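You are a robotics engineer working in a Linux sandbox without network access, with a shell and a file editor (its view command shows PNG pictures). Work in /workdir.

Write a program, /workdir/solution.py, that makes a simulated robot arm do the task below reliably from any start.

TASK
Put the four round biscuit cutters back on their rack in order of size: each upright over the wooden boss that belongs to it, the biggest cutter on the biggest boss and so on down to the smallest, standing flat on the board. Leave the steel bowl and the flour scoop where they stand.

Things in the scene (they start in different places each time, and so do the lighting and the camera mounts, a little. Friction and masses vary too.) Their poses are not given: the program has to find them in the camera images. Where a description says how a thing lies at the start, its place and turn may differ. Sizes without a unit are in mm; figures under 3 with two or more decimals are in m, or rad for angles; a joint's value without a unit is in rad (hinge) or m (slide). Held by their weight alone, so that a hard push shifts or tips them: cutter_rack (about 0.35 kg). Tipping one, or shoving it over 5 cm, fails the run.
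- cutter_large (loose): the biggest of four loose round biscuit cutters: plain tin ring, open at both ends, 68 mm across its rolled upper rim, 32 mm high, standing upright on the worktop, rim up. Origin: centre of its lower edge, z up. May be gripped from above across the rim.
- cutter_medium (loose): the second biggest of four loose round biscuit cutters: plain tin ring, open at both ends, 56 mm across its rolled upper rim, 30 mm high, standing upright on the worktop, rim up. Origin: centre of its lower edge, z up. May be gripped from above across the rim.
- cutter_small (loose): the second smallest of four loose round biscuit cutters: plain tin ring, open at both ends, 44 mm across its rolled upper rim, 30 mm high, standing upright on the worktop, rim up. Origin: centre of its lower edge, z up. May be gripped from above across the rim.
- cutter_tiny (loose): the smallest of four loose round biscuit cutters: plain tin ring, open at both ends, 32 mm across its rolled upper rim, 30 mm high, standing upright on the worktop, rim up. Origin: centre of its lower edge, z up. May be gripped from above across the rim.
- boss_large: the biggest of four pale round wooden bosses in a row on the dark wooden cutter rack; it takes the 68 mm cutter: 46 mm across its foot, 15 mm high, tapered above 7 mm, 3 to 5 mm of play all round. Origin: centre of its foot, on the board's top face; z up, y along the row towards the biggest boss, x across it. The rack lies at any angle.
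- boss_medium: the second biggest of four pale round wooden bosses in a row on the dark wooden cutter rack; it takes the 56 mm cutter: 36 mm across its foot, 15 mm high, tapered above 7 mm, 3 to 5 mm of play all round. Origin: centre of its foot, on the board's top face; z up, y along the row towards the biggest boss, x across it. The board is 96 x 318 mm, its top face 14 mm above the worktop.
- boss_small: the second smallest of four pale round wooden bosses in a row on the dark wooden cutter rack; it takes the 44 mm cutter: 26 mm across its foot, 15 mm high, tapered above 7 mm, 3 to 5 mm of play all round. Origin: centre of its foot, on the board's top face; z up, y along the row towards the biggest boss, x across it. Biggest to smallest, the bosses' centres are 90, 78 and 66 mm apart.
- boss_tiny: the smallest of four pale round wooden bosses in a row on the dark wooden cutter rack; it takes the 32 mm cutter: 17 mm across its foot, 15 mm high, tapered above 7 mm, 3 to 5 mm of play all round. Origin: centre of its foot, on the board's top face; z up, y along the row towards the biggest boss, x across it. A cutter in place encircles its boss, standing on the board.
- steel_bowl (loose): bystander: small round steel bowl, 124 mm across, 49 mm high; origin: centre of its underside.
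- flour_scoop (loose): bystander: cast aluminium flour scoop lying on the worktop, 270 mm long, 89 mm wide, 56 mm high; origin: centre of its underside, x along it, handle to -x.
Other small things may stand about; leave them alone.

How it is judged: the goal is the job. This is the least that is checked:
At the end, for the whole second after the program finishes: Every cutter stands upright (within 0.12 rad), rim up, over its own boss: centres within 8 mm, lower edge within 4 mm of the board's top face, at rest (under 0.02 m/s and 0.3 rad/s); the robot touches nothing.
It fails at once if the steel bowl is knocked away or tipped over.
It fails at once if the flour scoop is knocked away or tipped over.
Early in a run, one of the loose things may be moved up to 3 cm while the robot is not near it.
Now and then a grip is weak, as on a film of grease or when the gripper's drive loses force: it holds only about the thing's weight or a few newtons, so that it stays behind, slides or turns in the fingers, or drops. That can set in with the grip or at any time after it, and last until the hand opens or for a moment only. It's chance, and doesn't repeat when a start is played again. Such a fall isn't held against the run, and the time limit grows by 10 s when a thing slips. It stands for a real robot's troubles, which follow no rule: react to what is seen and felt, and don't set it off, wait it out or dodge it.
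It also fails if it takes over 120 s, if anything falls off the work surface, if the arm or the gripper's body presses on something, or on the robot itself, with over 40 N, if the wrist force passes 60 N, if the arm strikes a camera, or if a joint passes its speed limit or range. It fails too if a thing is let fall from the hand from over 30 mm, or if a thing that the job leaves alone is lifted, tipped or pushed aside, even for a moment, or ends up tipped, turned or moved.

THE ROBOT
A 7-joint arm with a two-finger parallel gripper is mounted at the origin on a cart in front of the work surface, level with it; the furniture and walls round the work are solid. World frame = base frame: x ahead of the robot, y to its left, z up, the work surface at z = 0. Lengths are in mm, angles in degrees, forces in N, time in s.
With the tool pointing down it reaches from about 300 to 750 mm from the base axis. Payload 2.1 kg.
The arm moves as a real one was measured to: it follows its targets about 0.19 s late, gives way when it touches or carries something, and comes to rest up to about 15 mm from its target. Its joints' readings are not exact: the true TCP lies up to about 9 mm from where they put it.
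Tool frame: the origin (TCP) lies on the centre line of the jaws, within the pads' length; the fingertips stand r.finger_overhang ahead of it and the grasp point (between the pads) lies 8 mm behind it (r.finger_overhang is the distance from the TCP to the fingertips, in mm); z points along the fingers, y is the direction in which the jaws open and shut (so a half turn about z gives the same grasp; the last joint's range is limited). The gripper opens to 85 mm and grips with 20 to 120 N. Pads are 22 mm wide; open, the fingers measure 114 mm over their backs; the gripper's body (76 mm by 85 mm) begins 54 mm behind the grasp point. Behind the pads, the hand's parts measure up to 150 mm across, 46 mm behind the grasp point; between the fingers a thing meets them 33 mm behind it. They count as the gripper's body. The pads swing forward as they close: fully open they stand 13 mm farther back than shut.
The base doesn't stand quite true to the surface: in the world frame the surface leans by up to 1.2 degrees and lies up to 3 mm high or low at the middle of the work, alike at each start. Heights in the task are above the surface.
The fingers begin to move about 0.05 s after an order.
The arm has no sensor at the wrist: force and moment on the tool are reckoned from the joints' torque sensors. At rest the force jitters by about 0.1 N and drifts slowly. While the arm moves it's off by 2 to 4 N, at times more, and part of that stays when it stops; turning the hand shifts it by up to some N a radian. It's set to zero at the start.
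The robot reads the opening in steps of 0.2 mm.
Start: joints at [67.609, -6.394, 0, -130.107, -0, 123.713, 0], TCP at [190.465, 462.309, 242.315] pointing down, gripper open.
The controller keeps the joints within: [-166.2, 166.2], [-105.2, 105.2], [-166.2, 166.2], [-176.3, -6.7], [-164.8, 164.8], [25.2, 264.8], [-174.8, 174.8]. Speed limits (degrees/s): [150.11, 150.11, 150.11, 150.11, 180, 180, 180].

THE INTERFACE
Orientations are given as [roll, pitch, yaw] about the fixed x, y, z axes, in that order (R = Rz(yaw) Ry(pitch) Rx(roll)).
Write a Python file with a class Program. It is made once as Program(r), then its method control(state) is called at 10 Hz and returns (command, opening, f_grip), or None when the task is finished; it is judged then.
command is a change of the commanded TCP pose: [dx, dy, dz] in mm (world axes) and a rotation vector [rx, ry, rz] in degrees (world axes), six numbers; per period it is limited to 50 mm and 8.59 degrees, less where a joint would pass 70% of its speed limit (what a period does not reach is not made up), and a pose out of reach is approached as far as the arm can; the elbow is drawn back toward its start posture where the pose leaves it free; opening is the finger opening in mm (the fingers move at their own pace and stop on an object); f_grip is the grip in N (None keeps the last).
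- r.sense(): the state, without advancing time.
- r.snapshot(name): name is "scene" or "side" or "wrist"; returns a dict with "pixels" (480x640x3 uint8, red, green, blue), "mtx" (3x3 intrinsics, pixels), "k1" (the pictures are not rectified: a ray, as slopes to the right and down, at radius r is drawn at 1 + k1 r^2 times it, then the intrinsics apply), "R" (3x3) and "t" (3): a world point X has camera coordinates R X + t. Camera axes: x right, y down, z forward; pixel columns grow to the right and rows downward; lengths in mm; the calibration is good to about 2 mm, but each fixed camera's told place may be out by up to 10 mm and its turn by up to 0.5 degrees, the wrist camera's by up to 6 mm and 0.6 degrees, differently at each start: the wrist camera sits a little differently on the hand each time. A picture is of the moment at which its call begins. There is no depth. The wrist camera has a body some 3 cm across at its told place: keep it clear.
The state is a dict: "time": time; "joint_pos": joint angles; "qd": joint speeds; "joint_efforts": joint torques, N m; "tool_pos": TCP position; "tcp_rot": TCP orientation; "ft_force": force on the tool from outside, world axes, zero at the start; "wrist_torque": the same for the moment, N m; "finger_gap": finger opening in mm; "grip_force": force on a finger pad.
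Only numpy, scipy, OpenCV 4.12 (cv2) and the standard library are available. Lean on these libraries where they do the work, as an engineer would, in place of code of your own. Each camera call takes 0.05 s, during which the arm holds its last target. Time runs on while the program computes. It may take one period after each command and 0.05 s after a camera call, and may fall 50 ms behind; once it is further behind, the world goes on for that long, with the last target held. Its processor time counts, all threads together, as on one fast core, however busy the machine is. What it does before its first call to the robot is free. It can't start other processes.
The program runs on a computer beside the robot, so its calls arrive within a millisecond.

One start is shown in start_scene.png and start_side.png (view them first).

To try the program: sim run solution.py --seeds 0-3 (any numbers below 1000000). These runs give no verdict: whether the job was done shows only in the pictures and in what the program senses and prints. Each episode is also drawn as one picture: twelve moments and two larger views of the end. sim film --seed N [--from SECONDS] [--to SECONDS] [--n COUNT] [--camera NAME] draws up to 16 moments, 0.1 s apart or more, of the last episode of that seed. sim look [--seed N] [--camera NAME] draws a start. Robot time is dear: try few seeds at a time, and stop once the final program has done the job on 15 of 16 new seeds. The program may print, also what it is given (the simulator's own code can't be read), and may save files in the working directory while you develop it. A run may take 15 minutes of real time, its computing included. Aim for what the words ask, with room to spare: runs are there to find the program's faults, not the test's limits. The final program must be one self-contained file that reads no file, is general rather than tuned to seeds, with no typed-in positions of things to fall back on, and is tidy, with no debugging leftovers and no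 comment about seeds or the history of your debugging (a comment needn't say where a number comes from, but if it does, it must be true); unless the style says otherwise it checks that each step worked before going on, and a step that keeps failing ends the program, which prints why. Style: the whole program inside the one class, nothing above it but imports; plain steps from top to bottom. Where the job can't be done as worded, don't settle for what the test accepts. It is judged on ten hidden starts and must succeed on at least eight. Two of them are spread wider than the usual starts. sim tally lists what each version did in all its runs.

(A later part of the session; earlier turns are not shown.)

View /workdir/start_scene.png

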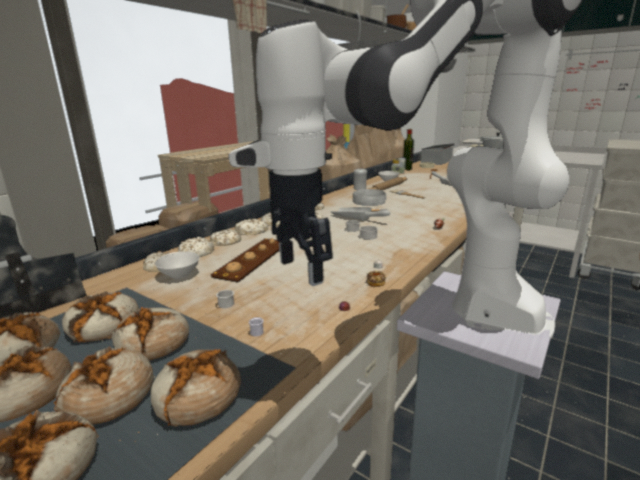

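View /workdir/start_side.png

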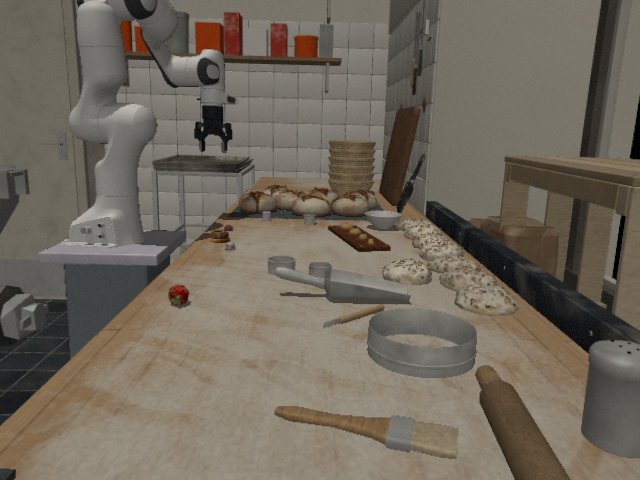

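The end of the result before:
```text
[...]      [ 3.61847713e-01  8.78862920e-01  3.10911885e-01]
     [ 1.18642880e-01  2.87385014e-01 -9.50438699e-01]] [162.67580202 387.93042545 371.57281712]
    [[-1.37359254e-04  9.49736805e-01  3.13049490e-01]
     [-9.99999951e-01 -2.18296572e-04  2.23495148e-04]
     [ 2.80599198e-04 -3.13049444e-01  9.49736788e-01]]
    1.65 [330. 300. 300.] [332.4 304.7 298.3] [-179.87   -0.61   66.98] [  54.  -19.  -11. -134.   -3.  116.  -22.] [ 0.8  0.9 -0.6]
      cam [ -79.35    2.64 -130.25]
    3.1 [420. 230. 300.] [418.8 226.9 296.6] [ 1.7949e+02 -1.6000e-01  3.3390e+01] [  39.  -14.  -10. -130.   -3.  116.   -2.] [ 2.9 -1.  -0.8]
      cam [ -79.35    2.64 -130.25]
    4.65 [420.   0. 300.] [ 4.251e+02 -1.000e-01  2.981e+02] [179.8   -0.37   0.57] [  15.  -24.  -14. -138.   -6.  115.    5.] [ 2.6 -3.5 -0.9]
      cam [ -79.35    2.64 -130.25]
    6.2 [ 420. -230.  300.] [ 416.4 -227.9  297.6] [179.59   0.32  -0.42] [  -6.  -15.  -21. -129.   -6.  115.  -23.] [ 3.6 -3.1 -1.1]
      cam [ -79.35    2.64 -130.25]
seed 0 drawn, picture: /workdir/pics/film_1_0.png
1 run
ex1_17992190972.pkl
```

```bash
cd /workdir; python3 -c "
import cv2,numpy as np,pickle,glob
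log,sh=pickle.load(open(glob.glob('d/ex1*')[0],'rb'))
I=[c['pixels'][...,::-1] for s,c in sh[3:]]
cv2.imwrite('m0.png',np.vstack([np.hstack(I[:2]),np.hstack(I[2:])]))
np.set_printoptions(precision=2,suppress=True,linewidth=150)
for s,p in log[1:]: print(round(s['time'],2),p,s['tool_pos']-p,s['tcp_rot'],s['ft_force'])
"
```

View /workdir/m0.png

```text
0.25 [212.38 436.47 250.43] [-21.88  25.5   -9.29] [-180.      0.13   67.59] [-0.76  0.21 -0.02]
0.35 [234.41 410.91 259.71] [-38.24  47.79 -18.27] [-179.94    0.11   67.38] [-3.28  1.88 -0.36]
0.45 [256.44 385.35 269.  ] [-42.23  59.85 -24.55] [-179.9     0.15   67.21] [-2.71  1.65 -1.43]
0.55 [278.47 359.78 278.28] [-37.78  62.29 -26.28] [-179.89    0.21   66.91] [-0.98  1.76 -1.38]
0.65 [300.5  334.22 287.57] [-32.13  60.01 -24.59] [-179.84    0.11   66.61] [-0.18  1.39  0.04]
0.75 [322.54 308.66 296.85] [-29.31  56.72 -21.85] [-179.78   -0.11   66.43] [-0.38  0.77 -0.45]
0.85 [330. 300. 300.] [-15.09  37.55 -13.59] [-179.75   -0.36   66.37] [ 1.21 -0.5   0.05]
0.95 [330. 300. 300.] [ 0.77 15.55 -4.62] [-179.6    -0.73   66.23] [ 0.78 -1.47  0.32]
1.05 [330. 300. 300.] [ 7.26  4.71 -0.02] [-179.47   -1.04   66.18] [ 0.6  -0.67 -0.14]
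1.15 [330. 300. 300.] [7.14 2.9  0.45] [-179.45   -1.09   66.34] [ 0.14 -0.11 -0.52]
1.25 [330. 300. 300.] [ 4.7   3.93 -0.85] [-179.48   -0.9    66.65] [ 0.3  -0.5   0.05]
1.35 [330. 300. 300.] [ 2.48  5.15 -1.74] [-179.55   -0.75   66.97] [-0.38 -0.36  0.35]
1.45 [330. 300. 300.] [ 1.65  5.58 -1.98] [-179.65   -0.68   67.09] [ 0.06  0.63 -0.24]
1.55 [330. 300. 300.] [ 1.85  5.27 -1.88] [-179.76   -0.64   67.06] [ 0.01  0.5  -0.19]
1.65 [330. 300. 300.] [ 2.36  4.72 -1.72] [-179.87   -0.61   66.98] [ 0.79  0.9  -0.57]
1.8 [345.43 288.   300.  ] [-12.36  15.88  -1.55] [179.98  -0.57  66.89] [-0.18  1.42 -1.02]
1.9 [360.86 276.   300.  ] [-23.91  23.59  -1.54] [179.97  -0.56  65.11] [-1.1   1.29 -0.53]
2.0 [376.29 264.   300.  ] [-29.88  24.66  -2.  ] [180.    -0.5   60.88] [-1.55  1.54 -1.51]
2.1 [391.71 252.   300.  ] [-32.12  22.38  -2.33] [-179.99   -0.44   55.55] [-0.75  0.35 -1.05]
2.2 [407.14 240.   300.  ] [-32.54  19.91  -2.15] [-180.     -0.43   49.78] [-0.55  1.11 -0.59]
2.3 [420. 230. 300.] [-30.06  16.38  -1.87] [179.96  -0.42  43.89] [ 0.56  0.61 -0.51]
2.4 [420. 230. 300.] [-15.6    4.38  -1.83] [179.87  -0.39  38.49] [ 1.68 -0.57 -0.96]
2.5 [420. 230. 300.] [-5.41 -3.54 -2.42] [179.73  -0.3   35.4 ] [ 2.53 -1.7  -1.58]
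2.6 [420. 230. 300.] [-1.14 -5.97 -3.37] [179.63  -0.18  34.14] [ 2.4  -0.93 -0.69]
2.7 [420. 230. 300.] [-0.35 -5.38 -3.96] [179.58  -0.11  33.69] [ 1.86 -1.04 -0.89]
2.8 [420. 230. 300.] [-0.82 -4.05 -3.94] [179.54  -0.11  33.55] [ 1.78 -1.23 -0.75]
2.9 [420. 230. 300.] [-1.22 -3.15 -3.7 ] [179.51  -0.14  33.51] [ 2.02 -1.4  -0.55]
3.0 [420. 230. 300.] [-1.32 -2.93 -3.54] [179.5   -0.15  33.47] [ 2.32 -1.24 -0.63]
3.1 [420. 230. 300.] [-1.23 -3.09 -3.42] [179.49  -0.16  33.39] [ 2.87 -1.04 -0.79]
3.25 [420. 195. 300.] [-0.95 31.39 -3.27] [179.47  -0.18  33.21] [ 2.18 -0.36 -0.44]
3.35 [420. 160. 300.] [ 2.12 59.22 -3.62] [179.48  -0.14  31.24] [ 1.02  1.18 -0.11]
3.45 [420. 125. 300.] [ 7.44 72.58 -5.16] [179.69   0.03  27.4 ] [1.56 1.75 0.69]
3.55 [420.  90. 300.] [12.63 73.37 -6.15] [179.93   0.17  22.67] [ 2.12  0.06 -1.3 ]
3.65 [420.  55. 300.] [15.35 68.72 -5.68] [-179.89    0.2    17.64] [ 2.61 -0.48 -0.84]
3.75 [420.  20. 300.] [15.23 64.54 -4.28] [-179.73    0.1    12.6 ] [ 2.85 -1.73 -1.58]
3.85 [420.   0. 300.] [13.47 47.82 -2.87] [-179.6    -0.08    7.67] [ 2.61 -3.55  0.34]
3.95 [420.   0. 300.] [10.99 17.38 -1.96] [-179.39   -0.27    3.64] [ 2.68 -4.72 -0.31]
4.05 [420.   0. 300.] [ 8.47  0.43 -1.51] [-179.15   -0.39    1.42] [ 2.71 -3.53 -0.72]
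4.15 [420.   0. 300.] [ 6.94 -3.77 -1.69] [-179.11   -0.39    0.7 ] [ 3.5  -3.22 -0.2 ]
4.25 [420.   0. 300.] [ 6.23 -2.01 -2.19] [-179.29   -0.33    0.6 ] [ 4.64 -3.43 -0.14]
4.35 [420.   0. 300.] [ 5.71  0.57 -2.36] [-179.55   -0.31    0.68] [ 2.93 -3.62 -1.9 ]
4.45 [420.   0. 300.] [ 5.41  1.55 -2.28] [-179.79   -0.32    0.76] [ 3.09 -3.44 -1.62]
4.55 [420.   0. 300.] [ 5.24  0.99 -2.11] [179.99  -0.35   0.7 ] [ 3.14 -3.48 -0.72]
4.65 [420.   0. 300.] [ 5.11 -0.13 -1.93] [179.8   -0.37   0.57] [ 2.61 -3.48 -0.86]
4.8 [420. -35. 300.] [ 4.92 33.31 -1.73] [179.55  -0.4    0.38] [ 2.6  -1.64 -0.88]
4.9 [420. -70. 300.] [ 4.8  60.46 -1.83] [179.58  -0.38   0.06] [ 2.94  0.21 -0.62]
5.0 [ 420. -105.  300.] [ 3.68 72.49 -2.67] [179.88  -0.28  -0.17] [ 2.88 -0.79 -1.15]
5.1 [ 420. -140.  300.] [ 1.17 72.7  -3.35] [-179.77   -0.25   -0.48] [ 2.32 -2.01 -0.63]
5.2 [ 420. -175.  300.] [-1.75 69.6  -2.9 ] [-179.4    -0.38   -0.77] [ 3.23 -2.71 -1.16]
5.3 [ 420. -210.  300.] [-4.38 68.08 -1.9 ] [-179.11   -0.56   -0.94] [ 4.01 -2.23 -1.4 ]
5.4 [ 420. -230.  300.] [-6.4  53.53 -0.98] [-179.07   -0.66   -0.95] [ 2.93 -3.91 -1.34]
5.5 [ 420. -230.  300.] [-8.09 23.04 -0.72] [-179.37   -0.55   -0.95] [ 2.94 -4.48 -0.86]
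5.6 [ 420. -230.  300.] [-8.75  4.06 -1.46] [-179.84   -0.21   -0.96] [ 2.33 -3.46  0.19]
5.7 [ 420. -230.  300.] [-7.54 -1.9  -2.82] [179.9    0.12  -0.84] [ 3.14 -4.46 -1.1 ]
5.8 [ 420. -230.  300.] [-5.5  -0.98 -3.7 ] [179.76   0.33  -0.65] [ 2.73 -2.9  -0.79]
5.9 [ 420. -230.  300.] [-3.91  1.36 -3.78] [179.67   0.41  -0.45] [ 3.19 -3.66 -0.49]
6.0 [ 420. -230.  300.] [-3.26  2.6  -3.39] [179.61   0.4   -0.39] [ 3.41 -3.32 -0.67]
6.1 [ 420. -230.  300.] [-3.29  2.6  -2.83] [179.59   0.36  -0.4 ] [ 3.09 -2.75 -1.26]
6.2 [ 420. -230.  300.] [-3.61  2.1  -2.39] [179.59   0.32  -0.42] [ 3.64 -3.13 -1.08]
```

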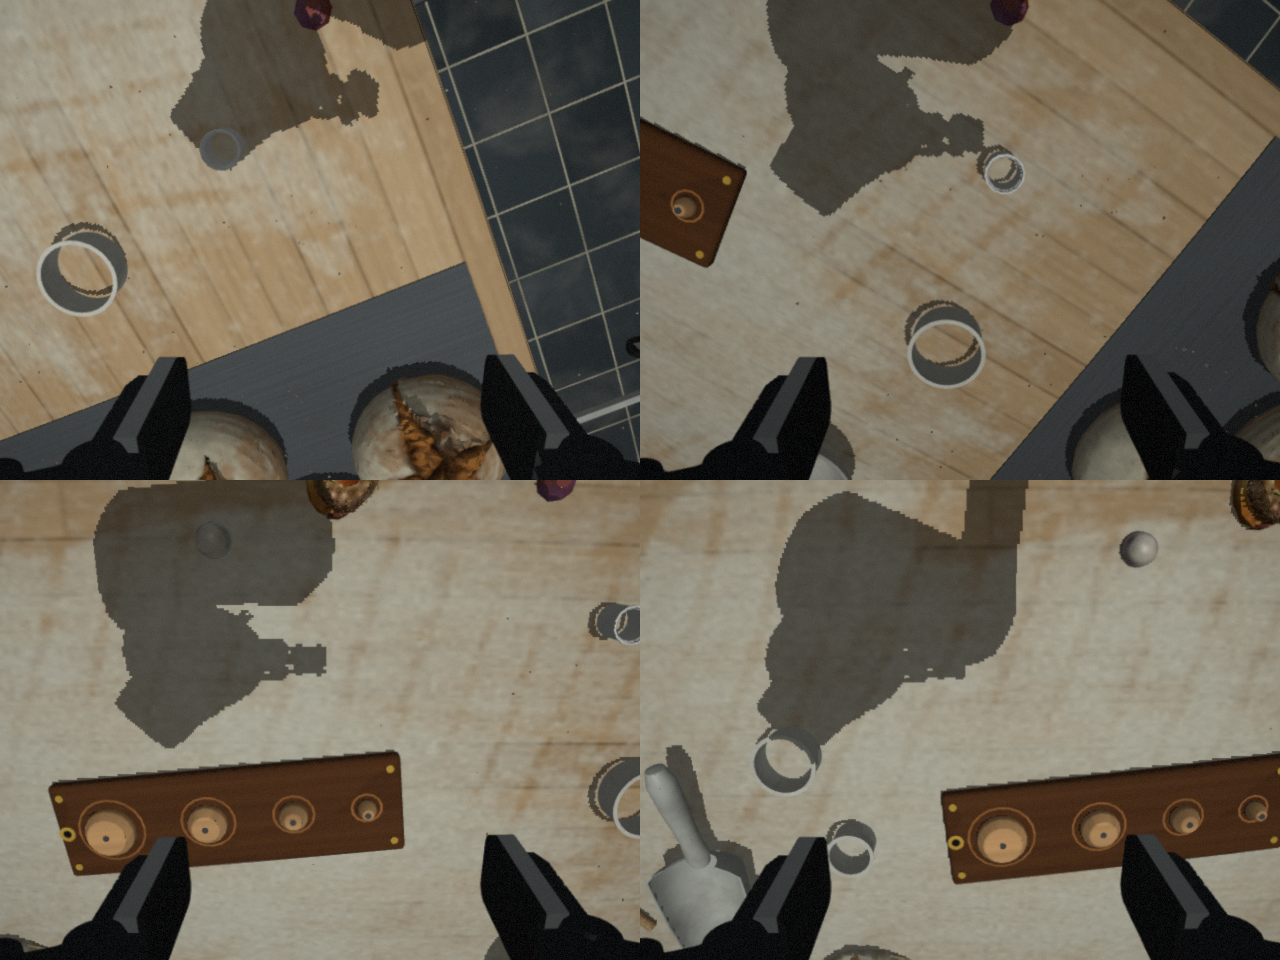

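```bash
cd /workdir; python3 -c "
import cv2,numpy as np,pickle,glob
log,sh=pickle.load(open(glob.glob('d/ex1*')[0],'rb'))
I=[c['pixels'][...,::-1] for s,c in sh[3:]]
def cr(i,x,y,h=50): return cv2.resize(I[i][y-h:y+h,x-h:x+h],(400,400),interpolation=cv2.INTER_CUBIC)
a=[cr(0,220,150),cr(0,80,270),cr(1,362,172),cr(1,305,345)]
b=[cr(3,148,280),cr(3,210,365),cr(2,110,352),cr(2,350,330)]
c=[cr(2,170,390),cr(2,510,390),cr(3,498,68),cr(3,460,345)]
a=np.vstack([np.hstack(a),np.hstack(b),np.hstack(c)])
cv2.imwrite('m0.png',(255*(a/255.)**.7).astype('u1'))
"
```

View /workdir/m0.png

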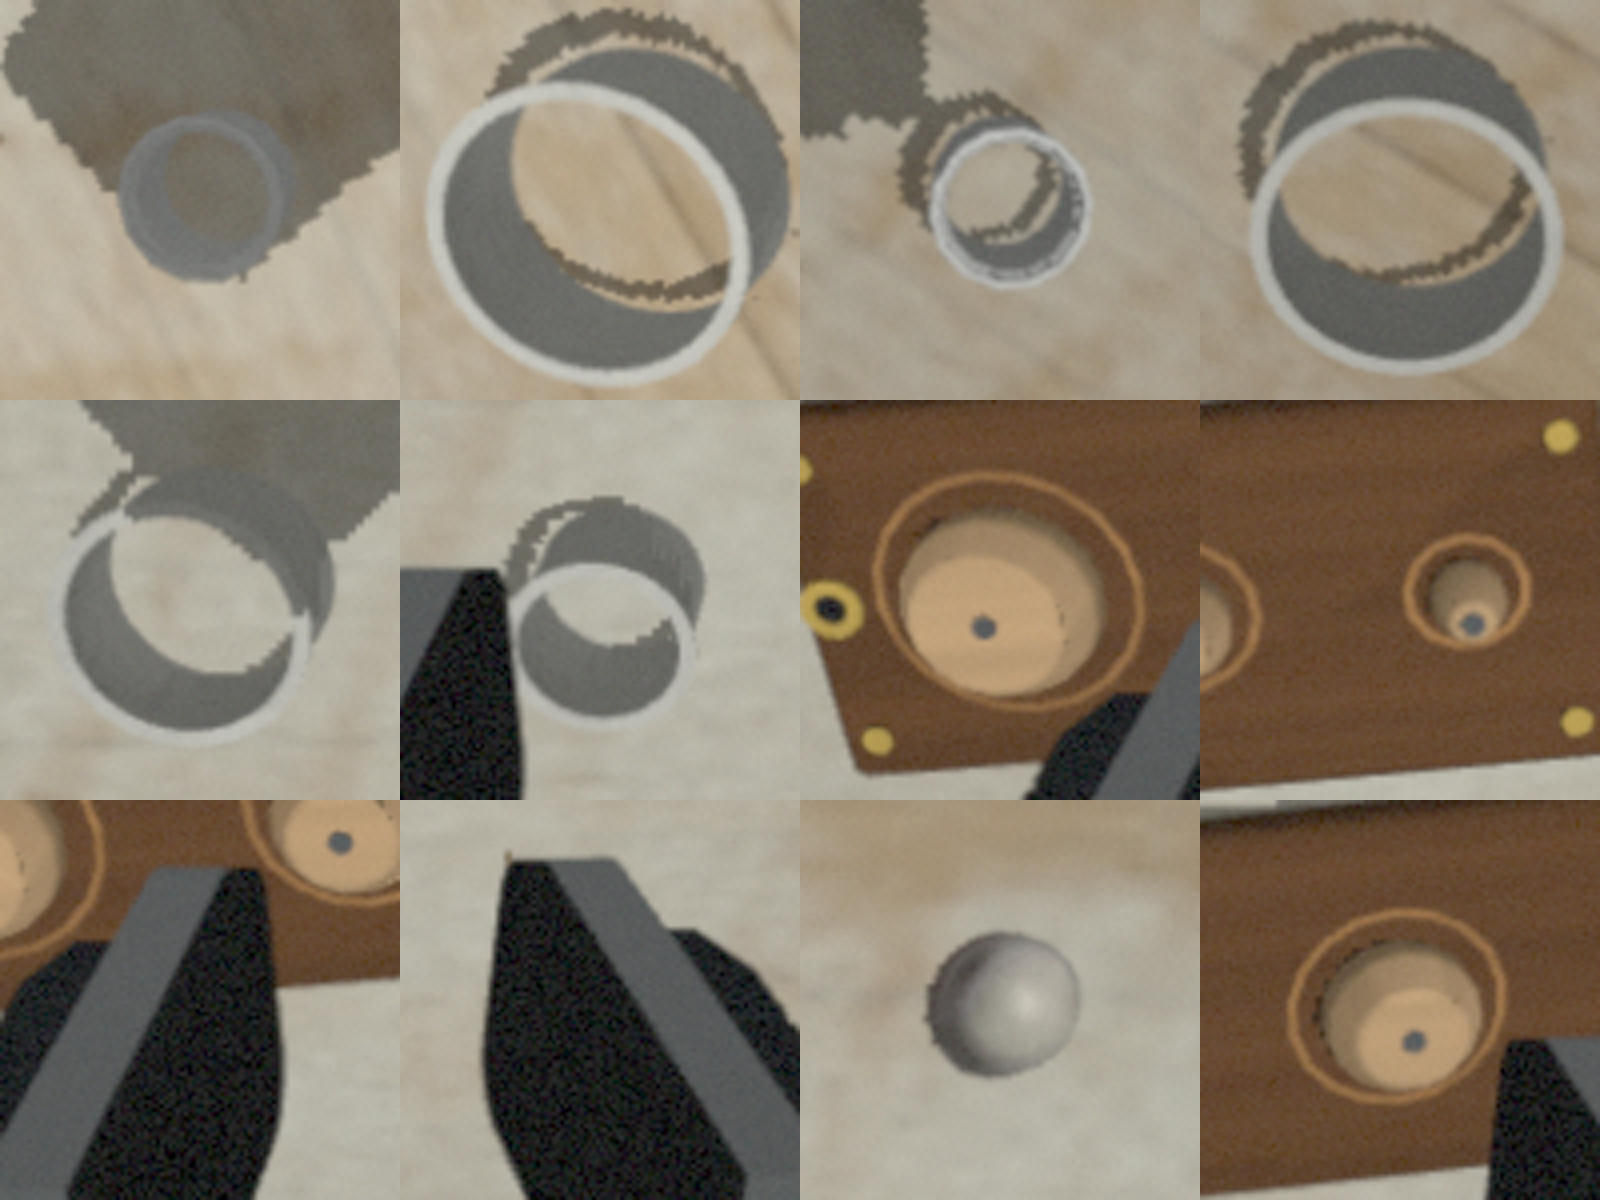

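```bash
cd /workdir; cat > ex2.py <<'E'
import numpy as np, pickle, time
from scipy.spatial.transform import Rotation as Rot
class Program:
    def __init__(s,r):
        s.r=r; s.g=s.run(); s.log=[]; s.shots=[]; s.op=85
    def control(s,st):
        s.st=st; s.log.append((st,getattr(s,'p',None)))
        return next(s.g,None)
    def go(s,p,yaw,v=35,wait=8):
        Rt=Rot.from_euler('xyz',[180,0,yaw],degrees=True)
        while True:
            d=np.array(p,float)-s.p; w=(Rt*s.R.inv()).as_rotvec(degrees=True)
            n=max(np.linalg.norm(d)/v,np.linalg.norm(w)/6,1)
            s.p=s.p+d/n; s.R=Rot.from_rotvec(w/n,degrees=True)*s.R
            yield (np.r_[d/n,w/n],s.op,40)
            if n==1: break
        for i in range(wait): yield (np.zeros(6),s.op,40)
    def shot(s):
        st=s.r.sense(); c=s.r.snapshot('wrist'); s.shots.append((st,c))
    def run(s):
        st=s.st
        s.p=np.array(st['tool_pos'],float); s.R=Rot.from_euler('xyz',st['tcp_rot'],degrees=True)
        for y in [300,150,0,-150,-300]:
            yield from s.go([420,y,370],0,wait=4); s.shot()
        yield from s.go([480,-150,150],0,wait=10); s.shot()
        for d in [[2,0,0]]*3+[[-2,0,0]]*2+[[0,2,0]]*2+[[0,0,-2]]*2:
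            yield from s.go(s.p+d,0,wait=5)
        pickle.dump((s.log,s.shots),open('d/ex2_%d.pkl'%(time.time()*100),'wb'))
E
sim run ex2.py --seeds 2-5;  python3 -c "
import cv2,numpy as np,pickle,glob
rows=[]
for f in sorted(glob.glob('d/ex2*')):
  log,sh=pickle.load(open(f,'rb'))
  rows.append(np.hstack([c['pixels'][...,::-1] for s,c in sh[0:5:2]]))
  print(sh[0][1]['mtx'][0],sh[0][1]['k1'])
cv2.imwrite('m0.png',np.vstack(rows))
np.set_printoptions(precision=2,suppress=True,linewidth=150)
for s,p in log[-64:]: print(round(s['time'],2),p,s['tool_pos'],s['tcp_rot'],s['ft_force'])
"
```

View /workdir/m0.png

```text
seed 2: ran (14.0 s)
  peaks (forces smoothed over 0.04 s; joint_speed as a share of its limit): {'wrist_N': 2.86, 'joint_speed': 0.27}
seed 3: ran (14.0 s)
  peaks (forces smoothed over 0.04 s; joint_speed as a share of its limit): {'wrist_N': 2.87, 'joint_speed': 0.27}
seed 4: ran (14.0 s)
  peaks (forces smoothed over 0.04 s; joint_speed as a share of its limit): {'wrist_N': 2.86, 'joint_speed': 0.27}
seed 5: ran (14.0 s)
  peaks (forces smoothed over 0.04 s; joint_speed as a share of its limit): {'wrist_N': 2.86, 'joint_speed': 0.27}
seed 2 drawn, picture: /workdir/pics/film_5_2.png
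seed 3 drawn, picture: /workdir/pics/film_5_3.png
seed 4 drawn, picture: /workdir/pics/film_5_4.png
seed 5 drawn, picture: /workdir/pics/film_5_5.png
4 run
[513.1932062    0.         321.96758089] -0.05691742463984933
[513.1932062    0.         321.96758089] -0.05691742463984933
[513.1932062    0.         321.96758089] -0.05691742463984933
[513.1932062    0.         321.96758089] -0.05691742463984933
6.35 [ 480. -150.  150.] [ 472.49 -164.03  169.68] [179.74   0.83   0.99] [-0.47 -0.38 -2.35]
6.45 [ 480. -150.  150.] [ 475.44 -151.75  150.83] [179.73   1.19   1.1 ] [ 0.12 -0.3  -2.32]
6.55 [ 480. -150.  150.] [ 476.74 -148.23  143.11] [179.7    1.42   1.08] [-0.09 -0.54 -1.22]
6.65 [ 480. -150.  150.] [ 477.14 -148.8   142.77] [179.68   1.33   0.99] [-0.09 -0.43  0.49]
6.75 [ 480. -150.  150.] [ 477.17 -150.13  143.5 ] [179.65   1.22   0.84] [-0.13 -0.79 -0.09]
6.85 [ 480. -150.  150.] [ 477.04 -151.1   143.97] [179.65   1.16   0.72] [-0.99 -1.1  -0.92]
6.95 [ 480. -150.  150.] [ 477.02 -151.4   144.15] [179.66   1.14   0.68] [-0.9  -0.9  -1.05]
7.05 [ 480. -150.  150.] [ 477.06 -151.27  144.14] [179.68   1.13   0.69] [-0.81 -1.14 -0.89]
7.15 [ 480. -150.  150.] [ 477.11 -151.06  144.11] [179.69   1.13   0.71] [-0.67 -1.41 -1.11]
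7.25 [ 480. -150.  150.] [ 477.15 -150.92  144.1 ] [179.71   1.13   0.72] [-0.4  -1.51 -0.97]
7.4 [ 482. -150.  150.] [ 477.16 -150.87  144.07] [179.73   1.12   0.72] [-0.68 -1.53 -1.07]
7.5 [ 482. -150.  150.] [ 477.37 -150.8   144.2 ] [179.73   1.1    0.73] [-0.54 -1.78 -1.31]
7.6 [ 482. -150.  150.] [ 477.87 -150.65  144.54] [179.73   1.05   0.76] [-0.17 -1.99 -1.05]
7.7 [ 482. -150.  150.] [ 478.2  -150.52  144.75] [179.73   1.02   0.78] [-0.02 -1.66 -0.86]
7.8 [ 482. -150.  150.] [ 478.28 -150.48  144.79] [179.74   1.01   0.78] [-0.11 -1.66 -1.14]
7.9 [ 482. -150.  150.] [ 478.28 -150.47  144.78] [179.75   1.01   0.78] [-0.12 -1.66 -1.09]
8.0 [ 484. -150.  150.] [ 478.29 -150.48  144.78] [179.76   1.     0.78] [-0.13 -1.6  -1.16]
8.1 [ 484. -150.  150.] [ 478.68 -150.44  145.06] [179.76   0.96   0.79] [-0.28 -1.8  -1.22]
8.2 [ 484. -150.  150.] [ 479.37 -150.36  145.57] [179.75   0.89   0.82] [-0.34 -2.23 -1.84]
8.3 [ 484. -150.  150.] [ 479.77 -150.27  145.85] [179.74   0.85   0.83] [-0.25 -1.97 -1.72]
8.4 [ 484. -150.  150.] [ 479.86 -150.22  145.9 ] [179.75   0.84   0.84] [-0.19 -2.19 -1.77]
8.5 [ 484. -150.  150.] [ 479.85 -150.23  145.89] [179.76   0.83   0.83] [-0.37 -2.12 -1.84]
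8.6 [ 486. -150.  150.] [ 479.85 -150.24  145.88] [179.77   0.83   0.83] [-0.25 -2.   -2.04]
8.7 [ 486. -150.  150.] [ 480.24 -150.19  146.17] [179.76   0.79   0.83] [-0.41 -1.74 -1.78]
8.8 [ 486. -150.  150.] [ 480.93 -150.07  146.67] [179.75   0.72   0.83] [-0.64 -1.22 -1.66]
8.9 [ 486. -150.  150.] [ 481.31 -149.97  146.94] [179.75   0.68   0.83] [-0.64 -1.11 -1.85]
9.0 [ 486. -150.  150.] [ 481.41 -149.91  147.  ] [179.75   0.67   0.83] [-0.37 -1.1  -1.87]
9.1 [ 486. -150.  150.] [ 481.41 -149.92  147.  ] [179.76   0.67   0.82] [-0.48 -1.01 -1.83]
9.2 [ 484. -150.  150.] [ 481.39 -149.95  146.99] [179.77   0.67   0.82] [-0.61 -1.07 -1.9 ]
9.3 [ 484. -150.  150.] [ 481.36 -150.08  146.99] [179.77   0.67   0.8 ] [-0.75 -0.86 -1.62]
9.4 [ 484. -150.  150.] [ 481.28 -150.32  146.98] [179.78   0.66   0.77] [-0.81 -1.06 -2.01]
9.5 [ 484. -150.  150.] [ 481.24 -150.45  146.98] [179.78   0.66   0.75] [-0.74 -1.08 -1.72]
9.6 [ 484. -150.  150.] [ 481.23 -150.47  146.97] [179.79   0.66   0.75] [-0.76 -1.   -1.64]
9.7 [ 484. -150.  150.] [ 481.24 -150.41  146.96] [179.8    0.66   0.75] [-0.79 -1.01 -1.62]
9.8 [ 482. -150.  150.] [ 481.26 -150.38  146.97] [179.8    0.66   0.75] [-0.62 -1.01 -1.55]
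9.9 [ 482. -150.  150.] [ 481.23 -150.47  146.96] [179.81   0.66   0.74] [-0.64 -1.08 -1.52]
10.0 [ 482. -150.  150.] [ 481.15 -150.7   146.96] [179.81   0.66   0.71] [-0.52 -0.93 -1.06]
10.1 [ 482. -150.  150.] [ 481.1  -150.86  146.96] [179.82   0.65   0.69] [-0.39 -0.65 -1.3 ]
10.2 [ 482. -150.  150.] [ 481.09 -150.88  146.95] [179.82   0.65   0.69] [-0.5  -0.85 -1.19]
10.3 [ 482. -150.  150.] [ 481.1  -150.84  146.95] [179.82   0.65   0.69] [-0.51 -0.95 -1.16]
10.4 [ 482. -148.  150.] [ 481.12 -150.78  146.95] [179.83   0.65   0.7 ] [-0.62 -0.88 -1.37]
10.5 [ 482. -148.  150.] [ 481.27 -150.32  146.95] [179.83   0.65   0.73] [-1.04 -1.14 -0.78]
10.6 [ 482. -148.  150.] [ 481.53 -149.45  146.93] [179.84   0.65   0.76] [-0.75 -0.75 -1.31]
10.7 [ 482. -148.  150.] [ 481.72 -148.85  146.94] [179.84   0.65   0.78] [-0.32 -1.4  -1.64]
10.8 [ 482. -148.  150.] [ 481.77 -148.7   146.94] [179.85   0.64   0.78] [-0.26 -1.47 -1.54]
10.9 [ 482. -148.  150.] [ 481.74 -148.78  146.93] [179.85   0.64   0.77] [-0.31 -1.45 -1.4 ]
11.0 [ 482. -146.  150.] [ 481.7  -148.9   146.93] [179.86   0.64   0.76] [-0.22 -1.38 -1.43]
11.1 [ 482. -146.  150.] [ 481.82 -148.51  146.93] [179.86   0.64   0.75] [-0.12 -1.51 -1.51]
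11.2 [ 482. -146.  150.] [ 482.09 -147.62  146.92] [179.86   0.64   0.76] [-0.01 -1.46 -1.39]
11.3 [ 482. -146.  150.] [ 482.29 -146.97  146.93] [179.87   0.64   0.78] [-0.38 -1.95 -1.96]
11.4 [ 482. -146.  150.] [ 482.35 -146.77  146.92] [179.87   0.64   0.78] [-0.4  -1.77 -1.86]
11.5 [ 482. -146.  150.] [ 482.32 -146.87  146.93] [179.87   0.64   0.77] [-0.57 -1.65 -2.12]
11.6 [ 482. -146.  148.] [ 482.28 -147.    146.92] [179.88   0.64   0.75] [-0.64 -1.69 -1.98]
11.7 [ 482. -146.  148.] [ 482.25 -147.07  146.92] [179.88   0.64   0.74] [-0.64 -1.67 -2.05]
11.8 [ 482. -146.  148.] [ 482.24 -147.08  146.91] [179.88   0.64   0.74] [-0.66 -1.62 -2.03]
11.9 [ 482. -146.  148.] [ 482.24 -147.05  146.9 ] [179.88   0.64   0.74] [-0.62 -1.61 -2.16]
12.0 [ 482. -146.  148.] [ 482.25 -147.04  146.9 ] [179.89   0.64   0.74] [-0.52 -1.51 -2.08]
12.1 [ 482. -146.  148.] [ 482.26 -147.01  146.91] [179.89   0.64   0.74] [-0.61 -1.56 -2.06]
12.2 [ 482. -146.  146.] [ 482.24 -147.    146.89] [179.89   0.64   0.74] [-0.6  -1.48 -2.13]
12.3 [ 482. -146.  146.] [ 481.93 -146.92  146.63] [179.9    0.67   0.74] [-0.36 -1.64 -1.96]
12.4 [ 482. -146.  146.] [ 481.4  -146.76  146.18] [179.92   0.73   0.74] [-0.3  -1.99 -1.22]
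12.5 [ 482. -146.  146.] [ 481.1  -146.66  145.92] [179.94   0.77   0.74] [-0.44 -1.72 -1.61]
12.6 [ 482. -146.  146.] [ 481.05 -146.63  145.87] [179.94   0.77   0.74] [-0.32 -1.45 -1.6 ]
12.7 [ 482. -146.  146.] [ 481.05 -146.63  145.87] [179.94   0.77   0.74] [-0.4  -1.55 -1.68]
```

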